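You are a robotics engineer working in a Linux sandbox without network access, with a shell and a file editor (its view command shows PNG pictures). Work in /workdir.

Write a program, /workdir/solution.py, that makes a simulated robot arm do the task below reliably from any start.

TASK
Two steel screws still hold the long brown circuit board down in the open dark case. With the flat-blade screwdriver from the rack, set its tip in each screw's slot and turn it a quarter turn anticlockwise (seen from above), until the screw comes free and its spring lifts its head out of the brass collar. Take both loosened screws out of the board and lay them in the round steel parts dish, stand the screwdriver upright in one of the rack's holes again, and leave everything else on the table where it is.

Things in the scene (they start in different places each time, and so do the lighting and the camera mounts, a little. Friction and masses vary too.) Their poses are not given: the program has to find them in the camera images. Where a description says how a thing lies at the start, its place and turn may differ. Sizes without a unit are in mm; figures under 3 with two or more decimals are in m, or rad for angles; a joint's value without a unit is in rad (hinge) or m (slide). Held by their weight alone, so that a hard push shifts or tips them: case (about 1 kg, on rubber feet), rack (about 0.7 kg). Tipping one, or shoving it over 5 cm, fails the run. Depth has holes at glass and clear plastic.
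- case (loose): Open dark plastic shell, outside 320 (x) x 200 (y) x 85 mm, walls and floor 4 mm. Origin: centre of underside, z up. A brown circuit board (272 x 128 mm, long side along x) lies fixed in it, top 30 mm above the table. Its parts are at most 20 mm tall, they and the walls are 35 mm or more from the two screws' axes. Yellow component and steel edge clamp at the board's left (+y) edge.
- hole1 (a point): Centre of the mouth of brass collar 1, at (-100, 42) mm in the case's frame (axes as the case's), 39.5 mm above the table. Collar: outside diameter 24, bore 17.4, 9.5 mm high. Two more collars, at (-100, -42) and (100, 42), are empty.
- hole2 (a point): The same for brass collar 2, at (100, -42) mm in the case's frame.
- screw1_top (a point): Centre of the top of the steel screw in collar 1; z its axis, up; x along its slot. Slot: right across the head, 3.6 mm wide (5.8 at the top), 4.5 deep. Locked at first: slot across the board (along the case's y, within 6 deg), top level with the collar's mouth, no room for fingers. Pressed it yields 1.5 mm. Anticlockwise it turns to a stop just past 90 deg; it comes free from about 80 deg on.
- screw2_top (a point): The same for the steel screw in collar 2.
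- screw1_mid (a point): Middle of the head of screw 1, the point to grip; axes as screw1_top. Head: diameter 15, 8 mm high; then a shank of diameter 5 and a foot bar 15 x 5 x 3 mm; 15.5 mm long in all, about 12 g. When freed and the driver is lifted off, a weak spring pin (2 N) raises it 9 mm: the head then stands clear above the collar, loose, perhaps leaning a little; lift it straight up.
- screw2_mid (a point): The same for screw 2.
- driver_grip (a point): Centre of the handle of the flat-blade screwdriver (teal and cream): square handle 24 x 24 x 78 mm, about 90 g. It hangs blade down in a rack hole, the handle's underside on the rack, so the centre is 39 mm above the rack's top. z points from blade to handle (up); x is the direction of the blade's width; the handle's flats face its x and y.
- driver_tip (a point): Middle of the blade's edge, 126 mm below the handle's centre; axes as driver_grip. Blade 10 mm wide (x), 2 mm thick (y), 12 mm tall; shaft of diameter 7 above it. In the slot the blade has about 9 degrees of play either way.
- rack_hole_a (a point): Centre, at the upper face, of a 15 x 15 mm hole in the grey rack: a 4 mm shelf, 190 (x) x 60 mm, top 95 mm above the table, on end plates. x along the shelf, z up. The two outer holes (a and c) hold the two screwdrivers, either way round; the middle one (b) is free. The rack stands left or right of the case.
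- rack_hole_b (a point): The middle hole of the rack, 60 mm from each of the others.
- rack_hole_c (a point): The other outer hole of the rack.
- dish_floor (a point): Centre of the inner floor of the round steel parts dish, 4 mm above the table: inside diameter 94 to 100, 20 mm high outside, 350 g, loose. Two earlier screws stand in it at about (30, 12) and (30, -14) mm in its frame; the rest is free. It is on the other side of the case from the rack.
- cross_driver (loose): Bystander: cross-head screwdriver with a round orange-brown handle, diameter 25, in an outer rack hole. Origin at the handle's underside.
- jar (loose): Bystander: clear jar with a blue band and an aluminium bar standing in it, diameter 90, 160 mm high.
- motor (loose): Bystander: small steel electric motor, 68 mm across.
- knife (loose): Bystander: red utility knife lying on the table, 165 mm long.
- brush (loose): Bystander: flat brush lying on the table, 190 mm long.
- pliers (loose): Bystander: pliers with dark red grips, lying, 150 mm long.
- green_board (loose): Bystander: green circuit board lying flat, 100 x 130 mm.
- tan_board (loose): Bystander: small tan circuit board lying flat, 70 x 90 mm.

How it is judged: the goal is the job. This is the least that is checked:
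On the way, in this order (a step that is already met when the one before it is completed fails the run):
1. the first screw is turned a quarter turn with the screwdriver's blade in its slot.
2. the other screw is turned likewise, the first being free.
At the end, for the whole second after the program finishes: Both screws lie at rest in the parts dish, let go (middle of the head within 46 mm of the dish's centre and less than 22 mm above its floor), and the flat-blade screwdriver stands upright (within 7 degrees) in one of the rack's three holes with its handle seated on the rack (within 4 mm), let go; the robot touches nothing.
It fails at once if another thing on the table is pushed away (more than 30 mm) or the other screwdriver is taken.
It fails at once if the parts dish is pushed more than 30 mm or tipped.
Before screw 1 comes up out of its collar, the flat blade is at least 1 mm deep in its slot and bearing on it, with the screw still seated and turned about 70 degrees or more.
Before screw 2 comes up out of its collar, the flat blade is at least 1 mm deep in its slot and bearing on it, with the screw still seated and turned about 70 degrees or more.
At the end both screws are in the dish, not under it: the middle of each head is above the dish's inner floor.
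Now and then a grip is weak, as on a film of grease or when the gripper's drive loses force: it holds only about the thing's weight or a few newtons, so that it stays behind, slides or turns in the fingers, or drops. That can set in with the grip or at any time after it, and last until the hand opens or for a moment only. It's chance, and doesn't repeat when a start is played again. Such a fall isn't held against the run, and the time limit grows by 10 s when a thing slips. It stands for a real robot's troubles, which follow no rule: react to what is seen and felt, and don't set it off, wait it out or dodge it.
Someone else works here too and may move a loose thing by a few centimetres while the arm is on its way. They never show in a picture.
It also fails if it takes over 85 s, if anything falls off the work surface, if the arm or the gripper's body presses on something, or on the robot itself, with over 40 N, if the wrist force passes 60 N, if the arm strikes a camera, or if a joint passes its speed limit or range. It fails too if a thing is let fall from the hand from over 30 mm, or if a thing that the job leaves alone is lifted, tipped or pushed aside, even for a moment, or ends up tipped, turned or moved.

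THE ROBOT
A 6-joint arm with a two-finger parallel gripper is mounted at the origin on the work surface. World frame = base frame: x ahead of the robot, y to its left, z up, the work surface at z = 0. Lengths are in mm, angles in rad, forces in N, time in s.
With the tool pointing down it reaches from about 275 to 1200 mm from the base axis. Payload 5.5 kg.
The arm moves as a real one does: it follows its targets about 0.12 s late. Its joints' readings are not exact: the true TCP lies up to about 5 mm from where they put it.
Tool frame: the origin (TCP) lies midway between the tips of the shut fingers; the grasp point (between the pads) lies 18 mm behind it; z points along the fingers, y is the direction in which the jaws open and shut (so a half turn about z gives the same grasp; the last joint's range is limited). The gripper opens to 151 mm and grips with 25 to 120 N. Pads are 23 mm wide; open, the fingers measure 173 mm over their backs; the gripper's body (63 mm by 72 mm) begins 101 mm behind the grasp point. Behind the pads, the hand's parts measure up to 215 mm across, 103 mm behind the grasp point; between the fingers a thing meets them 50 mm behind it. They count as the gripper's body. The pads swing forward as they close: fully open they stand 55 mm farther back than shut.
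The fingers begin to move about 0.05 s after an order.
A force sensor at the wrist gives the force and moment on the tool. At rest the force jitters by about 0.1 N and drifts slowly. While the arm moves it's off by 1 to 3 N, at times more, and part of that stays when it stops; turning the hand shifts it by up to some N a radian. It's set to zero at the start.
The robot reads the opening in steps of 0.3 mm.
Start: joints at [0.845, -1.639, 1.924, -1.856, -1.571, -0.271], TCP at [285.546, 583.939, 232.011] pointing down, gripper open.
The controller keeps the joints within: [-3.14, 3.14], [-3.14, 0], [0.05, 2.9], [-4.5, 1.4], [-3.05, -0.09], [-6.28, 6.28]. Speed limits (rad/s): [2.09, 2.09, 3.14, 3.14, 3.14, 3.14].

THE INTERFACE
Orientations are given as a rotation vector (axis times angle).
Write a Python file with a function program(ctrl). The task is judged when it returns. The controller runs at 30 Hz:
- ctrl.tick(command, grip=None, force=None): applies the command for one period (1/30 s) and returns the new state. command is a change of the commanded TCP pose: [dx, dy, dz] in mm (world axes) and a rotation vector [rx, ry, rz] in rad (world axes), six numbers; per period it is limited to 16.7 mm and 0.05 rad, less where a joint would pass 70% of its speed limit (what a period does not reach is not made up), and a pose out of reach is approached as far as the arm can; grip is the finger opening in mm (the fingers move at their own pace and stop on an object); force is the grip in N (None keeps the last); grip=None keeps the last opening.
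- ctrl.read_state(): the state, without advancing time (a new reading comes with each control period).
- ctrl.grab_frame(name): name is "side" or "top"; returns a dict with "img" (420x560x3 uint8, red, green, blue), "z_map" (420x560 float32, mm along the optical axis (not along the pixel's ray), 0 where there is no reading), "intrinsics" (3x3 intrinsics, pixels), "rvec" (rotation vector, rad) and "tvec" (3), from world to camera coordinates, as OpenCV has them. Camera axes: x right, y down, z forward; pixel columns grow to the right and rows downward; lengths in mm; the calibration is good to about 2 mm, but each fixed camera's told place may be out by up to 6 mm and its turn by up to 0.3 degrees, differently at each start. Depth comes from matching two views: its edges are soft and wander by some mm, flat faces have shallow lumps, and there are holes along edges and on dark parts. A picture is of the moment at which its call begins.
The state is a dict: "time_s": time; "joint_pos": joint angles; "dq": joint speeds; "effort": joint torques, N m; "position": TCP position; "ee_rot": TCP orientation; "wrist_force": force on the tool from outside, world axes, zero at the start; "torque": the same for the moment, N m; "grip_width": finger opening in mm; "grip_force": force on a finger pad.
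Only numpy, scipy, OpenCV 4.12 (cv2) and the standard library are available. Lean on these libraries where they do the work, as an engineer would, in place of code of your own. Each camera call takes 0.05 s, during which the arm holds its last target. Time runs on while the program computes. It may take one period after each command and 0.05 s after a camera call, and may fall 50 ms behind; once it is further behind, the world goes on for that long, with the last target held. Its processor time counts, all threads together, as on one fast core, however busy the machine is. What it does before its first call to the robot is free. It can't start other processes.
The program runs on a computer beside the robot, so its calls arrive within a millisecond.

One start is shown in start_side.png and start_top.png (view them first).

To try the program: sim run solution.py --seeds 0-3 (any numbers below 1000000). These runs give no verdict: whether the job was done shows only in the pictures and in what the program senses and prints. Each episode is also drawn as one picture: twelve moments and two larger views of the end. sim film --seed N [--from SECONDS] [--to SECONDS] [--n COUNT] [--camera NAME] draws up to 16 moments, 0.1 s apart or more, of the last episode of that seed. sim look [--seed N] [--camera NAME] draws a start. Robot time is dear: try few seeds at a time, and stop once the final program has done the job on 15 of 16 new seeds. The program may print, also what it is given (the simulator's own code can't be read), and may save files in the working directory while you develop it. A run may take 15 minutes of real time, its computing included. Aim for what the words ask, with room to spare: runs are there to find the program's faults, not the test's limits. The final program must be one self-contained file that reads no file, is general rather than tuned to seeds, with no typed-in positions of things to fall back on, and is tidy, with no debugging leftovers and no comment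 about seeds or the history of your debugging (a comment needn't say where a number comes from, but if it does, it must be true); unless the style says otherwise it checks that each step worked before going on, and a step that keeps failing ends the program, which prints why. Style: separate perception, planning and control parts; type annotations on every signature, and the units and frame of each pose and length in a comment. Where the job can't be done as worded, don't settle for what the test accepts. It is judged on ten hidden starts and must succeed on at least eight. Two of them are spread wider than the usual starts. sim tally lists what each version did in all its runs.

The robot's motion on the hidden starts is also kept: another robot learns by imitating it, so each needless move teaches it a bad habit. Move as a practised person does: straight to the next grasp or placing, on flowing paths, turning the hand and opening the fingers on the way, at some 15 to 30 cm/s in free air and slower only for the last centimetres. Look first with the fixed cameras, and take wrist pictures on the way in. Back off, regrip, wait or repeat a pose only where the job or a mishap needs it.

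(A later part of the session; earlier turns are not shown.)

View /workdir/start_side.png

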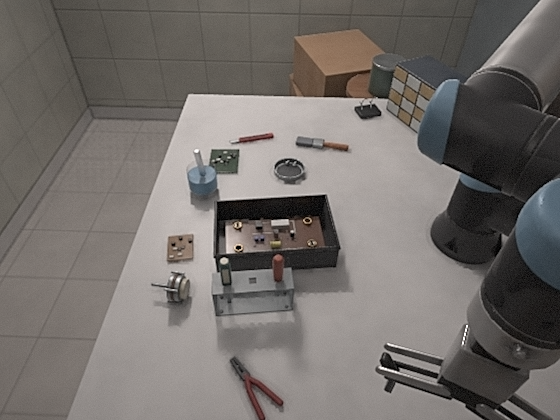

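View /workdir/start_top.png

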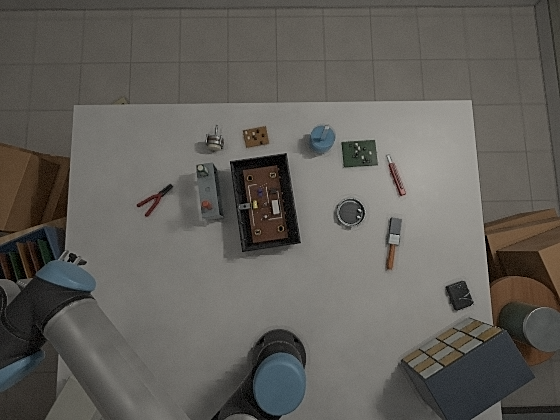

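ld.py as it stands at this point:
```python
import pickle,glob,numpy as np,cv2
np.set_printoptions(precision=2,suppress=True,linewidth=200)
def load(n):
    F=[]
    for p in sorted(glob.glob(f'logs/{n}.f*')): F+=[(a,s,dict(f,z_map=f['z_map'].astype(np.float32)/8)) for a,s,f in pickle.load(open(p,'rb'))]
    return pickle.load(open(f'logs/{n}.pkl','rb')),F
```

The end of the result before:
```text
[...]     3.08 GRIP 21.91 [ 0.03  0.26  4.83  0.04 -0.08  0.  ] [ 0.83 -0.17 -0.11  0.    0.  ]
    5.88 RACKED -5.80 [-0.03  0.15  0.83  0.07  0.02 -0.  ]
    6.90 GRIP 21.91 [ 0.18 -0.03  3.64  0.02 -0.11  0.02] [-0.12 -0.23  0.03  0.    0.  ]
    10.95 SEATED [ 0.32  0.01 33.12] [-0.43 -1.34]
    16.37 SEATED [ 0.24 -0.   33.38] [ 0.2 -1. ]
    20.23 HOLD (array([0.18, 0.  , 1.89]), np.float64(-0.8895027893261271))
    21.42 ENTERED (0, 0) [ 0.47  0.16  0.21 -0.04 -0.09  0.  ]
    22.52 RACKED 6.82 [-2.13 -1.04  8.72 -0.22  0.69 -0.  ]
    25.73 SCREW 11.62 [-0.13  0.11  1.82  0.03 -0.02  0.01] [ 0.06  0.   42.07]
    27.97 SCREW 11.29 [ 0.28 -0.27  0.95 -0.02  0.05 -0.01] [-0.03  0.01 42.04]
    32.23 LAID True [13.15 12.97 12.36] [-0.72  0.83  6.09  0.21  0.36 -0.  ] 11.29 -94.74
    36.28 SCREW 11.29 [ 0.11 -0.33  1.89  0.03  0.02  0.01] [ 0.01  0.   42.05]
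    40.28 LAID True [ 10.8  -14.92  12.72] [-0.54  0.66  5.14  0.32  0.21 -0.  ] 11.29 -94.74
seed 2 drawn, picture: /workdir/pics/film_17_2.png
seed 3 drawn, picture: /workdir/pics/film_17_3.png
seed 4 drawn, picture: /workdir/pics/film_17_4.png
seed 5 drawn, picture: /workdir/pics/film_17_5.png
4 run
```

```bash
cd /workdir; cat > tr.py <<'E'
from ld import *
import sys
S=pickle.load(open(f'logs/{sys.argv[1]}.pkl','rb'));k=int(sys.argv[4]) if len(sys.argv)>4 else 1
for st,c,g in S[::k]:
    t=st['time_s']
    if float(sys.argv[2])<t<float(sys.argv[3]): print('%.2f'%t,st['position'],st['wrist_force'],st['torque'],g if g is None else round(g,1),'%.1f %.1f'%(st['grip_width'],st['grip_force']))
E
python3 tr.py b_27185 4.85 6.8; echo; python3 tr.py b_64705 5.05 5.8;python3 tr.py b_64705 5.8 8.4 4; echo; python3 tr.py b_42195 2.85 3.6;python3 tr.py b_42195 3.6 6 4; echo; python3 tr.py b_42195 25.5 26.4
```

```text
4.88 [ 532.27 -230.28  117.07] [-0.23 -0.62 -0.23] [-0.02  0.   -0.  ] 26.5 30.2 0.0
4.92 [ 532.28 -230.29  117.08] [-0.29 -0.53 -0.46] [-0.02  0.01 -0.  ] 24.0 27.6 0.0
4.95 [ 532.31 -230.3   117.09] [-1.06  0.75  3.02] [0.11 0.22 0.  ] 21.5 25.2 5.4
4.98 [ 532.42 -230.42  117.25] [-2.11  1.11 12.3 ] [0.49 0.61 0.02] 0.0 23.6 39.7
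5.02 [ 532.63 -230.58  117.52] [-0.7   0.39  7.39] [ 0.39  0.32 -0.  ] 0.0 22.6 67.9
5.05 [ 532.67 -230.61  117.58] [ 0.09 -0.56  4.55] [-0.    0.01  0.  ] 0.0 22.6 68.7
5.08 [ 532.67 -230.62  117.58] [-0.   -0.72  4.81] [-0.01  0.03 -0.  ] 0.0 22.6 68.6
5.12 [ 532.67 -230.64  117.61] [ 0.05 -0.54  5.  ] [-0.02  0.02 -0.  ] 0.0 22.6 68.6
5.15 [ 532.63 -230.6   117.54] [-0.2  -0.93  3.46] [-0.24  0.03 -0.  ] 0.0 21.9 77.1
5.18 [ 532.58 -230.55  117.57] [ 0.49 -0.9   0.7 ] [-0.17 -0.18 -0.01] 0.0 21.9 76.7
5.22 [ 532.36 -230.39  117.69] [-0.23 -0.61 -2.52] [-0.01  0.03 -0.01] 0.0 23.2 30.8
5.25 [ 532.17 -230.19  118.28] [-0.03 -0.64 -2.76] [-0.01  0.03  0.  ] 0.0 23.6 10.5
5.28 [ 532.05 -230.08  119.69] [ 0.22 -0.67 -3.48] [-0.01  0.02 -0.01] 0.0 23.9 8.0
5.32 [ 531.93 -230.01  122.07] [ 0.38 -1.19 -2.48] [-0.01  0.02 -0.01] 0.0 23.9 7.2
5.35 [ 531.88 -229.99  125.42] [ 0.77 -0.63 -3.28] [-0.01 -0.03 -0.01] 0.0 21.9 62.4
5.38 [ 531.9  -229.97  129.62] [ 0.63 -0.98 -2.16] [-0.01  0.03 -0.02] 0.0 21.9 74.8
5.42 [ 532.01 -230.05  134.39] [ 0.11 -0.62 -1.41] [-0.02  0.02 -0.01] 0.0 21.9 74.8
5.45 [ 532.15 -230.16  139.17] [ 0.65 -0.93 -0.22] [-0.02  0.01 -0.01] 0.0 21.9 74.8
5.48 [ 532.33 -230.32  143.6 ] [ 0.03 -0.96  0.09] [-0.03  0.01 -0.01] 0.0 21.9 74.9
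5.52 [ 532.48 -230.43  147.28] [ 0.14 -0.5  -0.15] [-0.03  0.01 -0.01] 0.0 21.9 74.9
5.55 [ 532.55 -230.51  149.99] [ 0.65 -1.01 -0.1 ] [-0.02 -0.01 -0.01] 0.0 21.9 74.9
5.58 [ 532.57 -230.52  151.75] [ 0.41 -0.67 -0.02] [-0.02  0.01 -0.  ] 0.0 21.9 74.9
5.62 [ 532.54 -230.51  152.79] [ 0.46 -0.8  -0.76] [-0.02  0.01 -0.01] 0.0 21.9 74.9
5.65 [ 532.51 -230.46  153.33] [ 0.52 -0.69 -0.91] [-0.01  0.02 -0.  ] 0.0 21.9 74.9
5.68 [ 532.43 -230.39  153.56] [ 0.23 -0.77 -1.15] [-0.02  0.02 -0.  ] 0.0 21.9 74.9
5.72 [ 532.41 -230.38  153.62] [ 0.33 -0.74 -0.99] [-0.03  0.01 -0.01] 0.0 21.9 74.9
5.75 [ 532.36 -230.36  153.49] [ 0.48 -0.65 -1.  ] [-0.01  0.02 -0.01] 0.0 21.9 74.9
5.78 [ 532.33 -230.33  153.23] [ 0.53 -0.96 -1.13] [-0.01  0.01 -0.01] 0.0 21.9 74.9
5.82 [ 532.34 -230.3   152.79] [ 0.72 -0.84 -0.93] [-0.02  0.01 -0.01] 0.0 21.9 74.9
5.85 [ 532.31 -230.31  152.12] [ 0.31 -0.72 -1.19] [-0.03  0.02 -0.01] 0.0 21.9 74.9
5.88 [ 532.34 -230.3   151.31] [ 0.06 -0.28 -1.34] [-0.03  0.02 -0.01] 0.0 21.9 74.9
5.92 [ 532.32 -230.31  150.3 ] [-0.3  -0.62 -1.43] [-0.02  0.02 -0.01] 0.0 21.9 74.9
5.95 [ 532.34 -230.29  149.16] [ 0.37 -0.8  -1.29] [-0.03  0.02 -0.  ] 0.0 21.9 74.9
5.98 [ 532.29 -230.29  147.91] [ 0.09 -0.5  -1.  ] [-0.02  0.01 -0.01] 0.0 21.9 74.9
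6.02 [ 532.3  -230.29  146.63] [ 0.06 -0.47 -1.52] [-0.02  0.02  0.  ] 0.0 21.9 74.9
6.05 [ 532.27 -230.29  145.31] [-0.07 -0.64 -0.96] [-0.01  0.01 -0.  ] 0.0 21.9 74.9
6.08 [ 532.26 -230.26  143.97] [ 0.05 -0.56 -1.63] [-0.01  0.01 -0.  ] 0.0 21.9 74.9
6.12 [ 532.27 -230.26  142.66] [ 0.13 -0.71 -1.15] [-0.02  0.01 -0.01] 0.0 21.9 74.9
6.15 [ 532.23 -230.22  141.27] [-0.03 -0.62 -1.28] [-0.02  0.01 -0.01] 0.0 21.9 74.9
6.18 [ 532.25 -230.26  139.96] [ 0.43 -0.83 -1.02] [-0.01  0.01  0.  ] 0.0 21.9 74.9
6.22 [ 532.24 -230.23  138.64] [-0.41 -0.88 -1.05] [-0.02  0.01 -0.01] 0.0 21.9 74.9
6.25 [ 532.25 -230.27  137.32] [-0.11 -0.84 -0.85] [-0.02  0.01 -0.01] 0.0 21.9 74.9
6.28 [ 532.27 -230.26  135.98] [ 0.34 -0.76 -1.1 ] [-0.03  0.01 -0.01] 0.0 21.9 74.9
6.32 [ 532.26 -230.25  134.66] [ 0.1  -0.61 -1.29] [-0.02  0.01 -0.  ] 0.0 21.9 74.9
6.35 [ 532.24 -230.25  133.3 ] [ 0.05 -0.18 -1.63] [-0.02  0.02 -0.01] 0.0 21.9 74.9
6.38 [ 532.22 -230.23  131.96] [ 0.34 -0.56 -1.39] [-0.01  0.02 -0.01] 0.0 21.9 74.9
6.42 [ 532.26 -230.25  130.67] [ 0.25 -0.59 -1.42] [-0.02  0.01 -0.01] 0.0 21.9 74.9
6.45 [ 532.24 -230.26  129.3 ] [ 0.02 -0.92 -1.07] [-0.02  0.02 -0.  ] 0.0 21.9 74.9
6.48 [ 532.26 -230.26  127.98] [ 0.01 -0.76 -0.99] [-0.01  0.01 -0.01] 0.0 21.9 74.9
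6.52 [ 532.23 -230.24  126.65] [-0.3  -0.83 -1.22] [-0.02  0.01 -0.01] 0.0 21.9 74.9
6.55 [ 532.24 -230.24  125.35] [-0.1  -0.61 -1.42] [-0.02  0.01 -0.01] 0.0 21.9 74.9
6.58 [ 532.4  -230.41  124.42] [-2.24  0.56 25.48] [0.61 0.98 0.01] 0.0 21.9 78.6
6.62 [ 533.19 -231.06  124.38] [-3.94  2.9  35.75] [1.47 1.71 0.  ] 46 21.9 80.2
6.65 [ 533.58 -231.35  124.42] [ 1.84 -1.08  2.36] [-0.21 -0.39 -0.01] 52.0 23.6 25.7
6.68 [ 532.97 -230.84  123.9 ] [-0.92  0.29 -0.94] [ 0.12  0.14 -0.01] 52.0 28.2 0.0
6.72 [ 532.85 -230.69  123.85] [-0.3  -0.47 -0.36] [ 0.02  0.06 -0.  ] 52.0 33.5 0.0
6.75 [ 533.04 -230.73  123.91] [ 0.26 -0.65  0.28] [-0.04 -0.   -0.  ] 52.0 38.8 0.0
6.78 [ 533.19 -230.73  123.77] [ 0.2  -1.05  0.46] [-0.06  0.01 -0.01] 52.0 44.2 0.0

5.07 [ 552.18 -285.27  116.83] [ 0.16  2.4  -0.14] [ 0.06 -0.01 -0.02] 26.2 29.9 0.0
5.10 [ 552.18 -285.28  116.82] [ 0.32  2.32 -0.16] [ 0.06 -0.   -0.02] 23.7 27.2 0.0
5.13 [ 552.22 -285.25  116.83] [0.44 2.95 0.28] [ 0.27 -0.04 -0.02] 21.2 24.9 0.2
5.17 [ 552.25 -285.32  116.89] [-1.84  5.33 12.68] [ 1.17  0.92 -0.02] 18.7 22.9 36.5
5.20 [ 552.47 -285.51  117.19] [-0.31  3.5   6.36] [ 0.56  0.35 -0.01] 0.0 21.9 69.2
5.23 [ 552.52 -285.52  117.25] [1.09 1.95 3.37] [ 0.13 -0.14 -0.01] 0.0 21.9 70.3
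5.27 [ 552.52 -285.54  117.23] [0.83 2.13 3.97] [ 0.09 -0.1  -0.02] 0.0 21.9 70.4
5.30 [ 552.55 -285.54  117.27] [0.74 2.26 4.35] [ 0.07 -0.1  -0.02] 0.0 21.9 70.4
5.33 [ 552.53 -285.55  117.25] [1.21 1.95 3.87] [ 0.   -0.16 -0.02] 0.0 21.9 70.4
5.37 [ 552.5  -285.54  117.33] [0.9  1.99 1.08] [-0.07 -0.16 -0.02] 0.0 21.9 70.2
5.40 [ 552.29 -285.33  117.43] [ 0.34  2.44 -1.68] [ 0.07  0.01 -0.02] 0.0 21.9 69.9
5.43 [ 552.09 -285.15  118.03] [-0.07  2.79 -1.86] [ 0.06  0.04 -0.02] 0.0 22.9 35.4
5.47 [ 551.98 -285.06  119.44] [ 0.15  2.2  -2.5 ] [ 0.06  0.01 -0.02] 0.0 23.6 12.8
5.50 [ 551.89 -284.97  121.82] [ 0.35  2.02 -2.32] [ 0.07  0.01 -0.02] 0.0 23.9 4.4
5.53 [ 551.82 -284.92  125.23] [ 0.31  2.09 -2.82] [ 0.06  0.01 -0.02] 0.0 23.9 3.4
5.57 [ 551.83 -284.94  129.71] [ 0.48  2.74 -1.55] [ 0.09  0.01 -0.02] 0.0 23.9 3.0
5.60 [ 551.91 -284.99  134.91] [ 0.41  2.8  -1.08] [ 0.11  0.03 -0.02] 0.0 23.9 3.0
5.63 [ 552.06 -285.11  140.46] [ 0.71  2.56 -0.01] [ 0.11 -0.   -0.02] 0.0 23.9 2.7
5.67 [ 552.19 -285.26  145.77] [0.5  1.89 1.06] [ 0.1   0.   -0.02] 0.0 23.9 2.2
5.70 [ 552.38 -285.41  150.5 ] [0.78 1.89 1.97] [ 0.1  -0.01 -0.03] 0.0 23.9 1.9
5.73 [ 552.5  -285.5   154.33] [0.7  1.91 1.82] [ 0.1  -0.   -0.03] 0.0 23.9 1.7
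5.77 [ 552.55 -285.57  157.11] [0.18 2.12 1.41] [ 0.12  0.   -0.02] 0.0 23.9 1.5
5.90 [ 552.43 -285.44  160.77] [0.32 1.84 0.19] [ 0.01 -0.01 -0.02] 0.0 23.9 2.9
6.03 [ 552.31 -285.37  159.98] [0.59 1.94 0.46] [-0.    0.01 -0.02] 0.0 23.9 3.1
6.17 [ 552.29 -285.36  156.34] [0.28 1.9  0.06] [-0.07  0.   -0.03] 0.0 23.9 3.4
6.30 [ 552.27 -285.35  151.22] [-0.03  1.58  0.76] [-0.08  0.02 -0.02] 0.0 23.9 3.9
6.43 [ 552.25 -285.35  145.87] [-0.18  1.45  0.07] [-0.07  0.01 -0.01] 0.0 23.9 2.9
6.57 [ 552.24 -285.36  140.53] [0.19 2.22 0.64] [-0.06  0.01 -0.01] 0.0 23.9 2.9
6.70 [ 552.25 -285.33  135.2 ] [0.57 1.43 0.09] [-0.06 -0.   -0.02] 0.0 23.9 2.9
6.83 [ 552.27 -285.35  129.9 ] [0.48 2.1  0.32] [-0.04  0.01 -0.02] 0.0 23.9 2.9
6.97 [ 552.22 -285.32  124.62] [0.62 1.57 0.03] [-0.06  0.   -0.02] 0.0 23.9 2.9
7.10 [ 552.18 -285.3   120.56] [0.07 1.59 0.32] [-0.05  0.01 -0.02] 0.0 23.9 2.9
7.23 [ 552.21 -285.29  118.14] [0.51 2.03 0.39] [ 0.01 -0.   -0.01] 0.0 23.9 2.9
7.37 [ 552.23 -285.29  116.09] [0.7  2.27 0.39] [ 0.05 -0.01 -0.02] 0.0 23.9 2.9
7.50 [ 552.24 -285.27  114.09] [0.03 2.17 0.17] [ 0.06 -0.   -0.02] 0.0 23.9 2.9
7.63 [ 552.26 -285.29  112.12] [ 0.05  2.12 -0.12] [ 0.05  0.   -0.01] 0.0 23.9 2.9
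7.77 [ 552.26 -285.3   110.12] [0.44 2.08 0.16] [ 0.07 -0.01 -0.02] 0.0 23.9 2.9
7.90 [ 552.26 -285.31  108.13] [0.8  2.61 0.  ] [ 0.07 -0.01 -0.02] 0.0 23.9 2.9
8.03 [ 552.26 -285.3   106.11] [0.48 2.75 0.28] [ 0.08 -0.   -0.01] 0.0 23.9 2.9
8.17 [ 552.22 -285.24  104.26] [ 0.38  2.   -0.1 ] [ 0.04 -0.01 -0.02] 0.0 23.9 2.9
8.30 [ 552.22 -285.26  103.37] [0.45 2.61 0.22] [ 0.04  0.01 -0.02] 0.0 23.9 2.9

2.88 [444.36 310.21 118.2 ] [ 1.36 -0.82 -0.15] [-0.04 -0.09 -0.03] 26.2 29.9 0.0
2.92 [444.33 310.2  118.18] [ 1.69 -0.61 -0.24] [-0.04 -0.09 -0.02] 23.7 27.2 0.0
2.95 [444.33 310.19 118.18] [ 1.65 -0.94 -0.11] [-0.12 -0.09 -0.03] 21.2 24.9 0.0
2.98 [444.42 310.2  118.25] [-1.75 -2.65 15.47] [-0.74  1.26 -0.03] 18.7 22.9 36.2
3.02 [444.66 310.33 118.54] [ 0.32 -1.15  7.43] [-0.32  0.51 -0.03] 0.0 21.9 69.1
3.05 [444.77 310.33 118.58] [ 1.95 -0.31  4.05] [ 0.01 -0.21 -0.03] 0.0 21.9 70.0
3.08 [444.74 310.36 118.59] [ 1.72 -0.36  4.17] [-0.   -0.17 -0.03] 0.0 21.9 70.0
3.12 [444.76 310.33 118.61] [ 1.67 -0.45  4.41] [ 0.01 -0.17 -0.03] 0.0 21.9 70.0
3.15 [444.74 310.35 118.6 ] [1.72 0.02 3.95] [ 0.09 -0.26 -0.02] 0.0 21.9 70.1
3.18 [444.7  310.33 118.63] [ 2.12 -0.41  1.25] [ 0.02 -0.29 -0.03] 0.0 21.9 69.9
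3.22 [444.42 310.24 118.77] [ 1.83 -0.57 -1.65] [-0.04 -0.08 -0.04] 0.0 23.2 30.3
3.25 [444.22 310.16 119.42] [ 1.28 -0.48 -2.01] [-0.04 -0.07 -0.03] 0.0 23.9 8.8
3.28 [444.03 310.13 120.82] [ 1.04 -0.56 -1.63] [-0.06 -0.08 -0.01] 0.0 23.9 3.4
3.32 [443.93 310.06 123.19] [ 1.18 -0.94 -1.33] [-0.02 -0.08 -0.03] 0.0 23.9 2.1
3.35 [443.87 310.06 126.55] [ 1.58 -0.27 -1.39] [-0.02 -0.07 -0.03] 0.0 23.9 1.9
3.38 [443.94 310.08 130.8 ] [ 1.45 -0.44 -0.88] [-0.07 -0.09 -0.03] 0.0 23.9 1.8
3.42 [444.04 310.12 135.55] [ 0.57 -0.55 -0.72] [-0.1  -0.09 -0.04] 0.0 23.9 1.8
3.45 [444.23 310.16 140.35] [ 0.8  -1.09  0.39] [-0.11 -0.1  -0.03] 0.0 23.9 1.6
3.48 [444.41 310.21 144.74] [ 0.8  -0.72  1.06] [-0.11 -0.12 -0.04] 0.0 23.9 1.4
3.52 [444.58 310.3  148.4 ] [ 1.63 -0.26  1.13] [-0.1  -0.1  -0.03] 0.0 23.9 1.2
3.55 [444.7  310.29 151.11] [ 1.64 -1.16  1.31] [-0.11 -0.11 -0.03] 0.0 23.9 1.2
3.58 [444.75 310.33 152.92] [ 1.46 -0.72  1.1 ] [-0.09 -0.11 -0.03] 0.0 23.9 1.1
3.65 [444.61 310.31 154.45] [ 1.4  -0.34 -0.04] [-0.08 -0.1  -0.03] 0.0 23.9 1.6
3.78 [444.46 310.26 154.41] [ 1.35 -0.76  0.2 ] [-0.04 -0.08 -0.02] 0.0 23.9 1.8
3.92 [444.45 310.23 151.47] [ 1.52 -0.69  0.12] [-0.03 -0.09 -0.03] 0.0 23.9 2.0
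4.05 [444.38 310.24 146.5 ] [ 1.94 -0.53  0.66] [ 0.02 -0.09 -0.04] 0.0 23.9 2.3
4.18 [444.38 310.23 141.19] [ 1.68 -0.26  0.25] [ 0.02 -0.08 -0.03] 0.0 23.9 1.8
4.32 [444.37 310.24 135.83] [ 1.31 -0.41  0.19] [ 0.05 -0.08 -0.03] 0.0 23.9 1.8
4.45 [444.34 310.24 130.47] [1.79 0.43 0.75] [ 0.08 -0.08 -0.04] 0.0 23.9 1.8
4.58 [444.34 310.24 125.32] [ 1.78 -0.47  0.31] [ 0.04 -0.08 -0.03] 0.0 23.9 1.8
4.72 [444.3  310.23 121.4 ] [ 1.7  -0.23  0.1 ] [ 0.03 -0.09 -0.04] 0.0 23.9 1.8
4.85 [444.32 310.24 119.02] [ 1.36 -0.1  -0.08] [ 0.04 -0.09 -0.04] 0.0 23.9 1.8
4.98 [444.34 310.23 116.99] [ 1.25 -0.25  0.27] [ 0.05 -0.07 -0.03] 0.0 23.9 1.8
5.12 [444.35 310.24 115.02] [1.55 0.27 0.31] [ 0.08 -0.08 -0.05] 0.0 23.9 1.8
5.25 [444.38 310.23 113.01] [ 1.52 -0.    0.54] [ 0.06 -0.07 -0.04] 0.0 23.9 1.8
5.38 [444.36 310.24 111.02] [ 1.8   0.   -0.04] [ 0.05 -0.1  -0.04] 0.0 23.9 1.8
5.52 [444.33 310.26 109.  ] [ 1.74 -0.49 -0.28] [ 0.02 -0.1  -0.03] 0.0 23.9 1.8
5.65 [444.35 310.23 107.01] [ 1.38 -0.55 -0.46] [ 0.02 -0.09 -0.03] 0.0 23.9 1.8
5.78 [444.32 310.21 105.33] [ 1.78 -0.61  0.22] [ 0.02 -0.1  -0.04] 0.0 23.9 1.8
5.92 [444.34 310.23 104.71] [ 1.61 -0.57  0.15] [ 0.02 -0.08 -0.03] 46 23.9 1.8

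25.53 [507.14 172.71  41.24] [ 1.41 -2.66 -0.21] [-0.17 -0.09 -0.12] 16.4 19.9 0.0
25.57 [507.13 172.72  41.23] [ 1.4  -2.63  0.01] [-0.18 -0.06 -0.12] 13.9 17.6 0.0
25.60 [507.19 172.69  41.27] [ 1.8  -2.89  0.05] [-0.19 -0.18 -0.12] 11.4 14.9 0.1
25.63 [507.18 172.72  41.28] [ 1.46 -2.52  0.42] [-0.15 -0.1  -0.12] 8.9 12.9 14.1
25.67 [507.2  172.75  41.28] [ 1.6  -2.57  0.47] [-0.17 -0.09 -0.12] 0.0 11.6 25.7
25.70 [507.16 172.72  41.27] [ 1.33 -2.67  0.4 ] [-0.16 -0.09 -0.12] 0.0 11.6 25.6
25.73 [507.22 172.69  41.29] [ 1.53 -2.73  0.51] [-0.16 -0.1  -0.12] 0.0 11.6 25.6
25.77 [507.22 172.69  41.3 ] [ 1.6  -2.67  0.44] [-0.16 -0.1  -0.12] 0.0 11.6 25.6
25.80 [507.19 172.71  41.29] [ 1.41 -2.71  0.18] [-0.16 -0.1  -0.12] 0.0 11.6 25.6
25.83 [507.2  172.72  41.29] [ 1.72 -2.74  0.26] [-0.18 -0.21 -0.12] 0.0 11.6 24.9
25.87 [507.2  172.7   41.36] [ 1.8  -2.71  0.24] [-0.17 -0.22 -0.13] 0.0 11.6 24.9
25.90 [507.2  172.72  41.55] [ 1.62 -2.75 -0.48] [-0.2  -0.22 -0.12] 0.0 13.9 5.2
25.93 [507.12 172.71  41.83] [ 1.55 -2.59 -0.57] [-0.18 -0.19 -0.13] 0.0 14.3 2.6
25.97 [507.12 172.7   42.34] [ 1.76 -2.81 -0.32] [-0.18 -0.12 -0.13] 0.0 14.6 0.6
26.00 [507.05 172.7   42.99] [ 1.54 -2.61 -0.71] [-0.17 -0.1  -0.13] 0.0 14.6 0.5
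26.03 [507.02 172.72  43.94] [ 1.54 -2.55 -0.23] [-0.17 -0.12 -0.12] 0.0 14.6 0.4
26.07 [507.01 172.7   45.17] [ 1.32 -2.86 -0.3 ] [-0.17 -0.12 -0.13] 0.0 13.9 0.8
26.10 [506.96 172.7   46.81] [ 1.59 -2.82 -0.78] [-0.18 -0.12 -0.13] 0.0 13.9 0.5
26.13 [506.9  172.69  48.98] [ 1.73 -2.38 -0.52] [-0.19 -0.14 -0.13] 0.0 12.9 0.6
26.17 [506.84 172.68  51.83] [ 0.92 -2.6  -0.95] [-0.17 -0.11 -0.13] 0.0 6.3 0.0
26.20 [506.82 172.66  55.53] [ 1.34 -2.49 -1.31] [-0.18 -0.08 -0.13] 0.0 0.7 0.0
26.23 [506.76 172.69  60.04] [ 1.9  -2.22 -1.71] [-0.16 -0.09 -0.12] 34.0 0.0 0.0
26.27 [506.76 172.7   65.39] [ 1.32 -2.43 -1.39] [-0.17 -0.08 -0.12] 34.0 1.7 0.0
26.30 [506.85 172.68  71.41] [ 1.41 -2.5  -0.72] [-0.18 -0.07 -0.12] 34.0 6.3 0.0
26.33 [507.   172.71  77.77] [ 2.06 -2.6   0.28] [-0.18 -0.11 -0.14] 34.0 11.6 0.0
26.37 [507.2  172.71  84.01] [ 1.95 -2.03  0.65] [-0.16 -0.11 -0.13] 34.0 16.9 0.0
```

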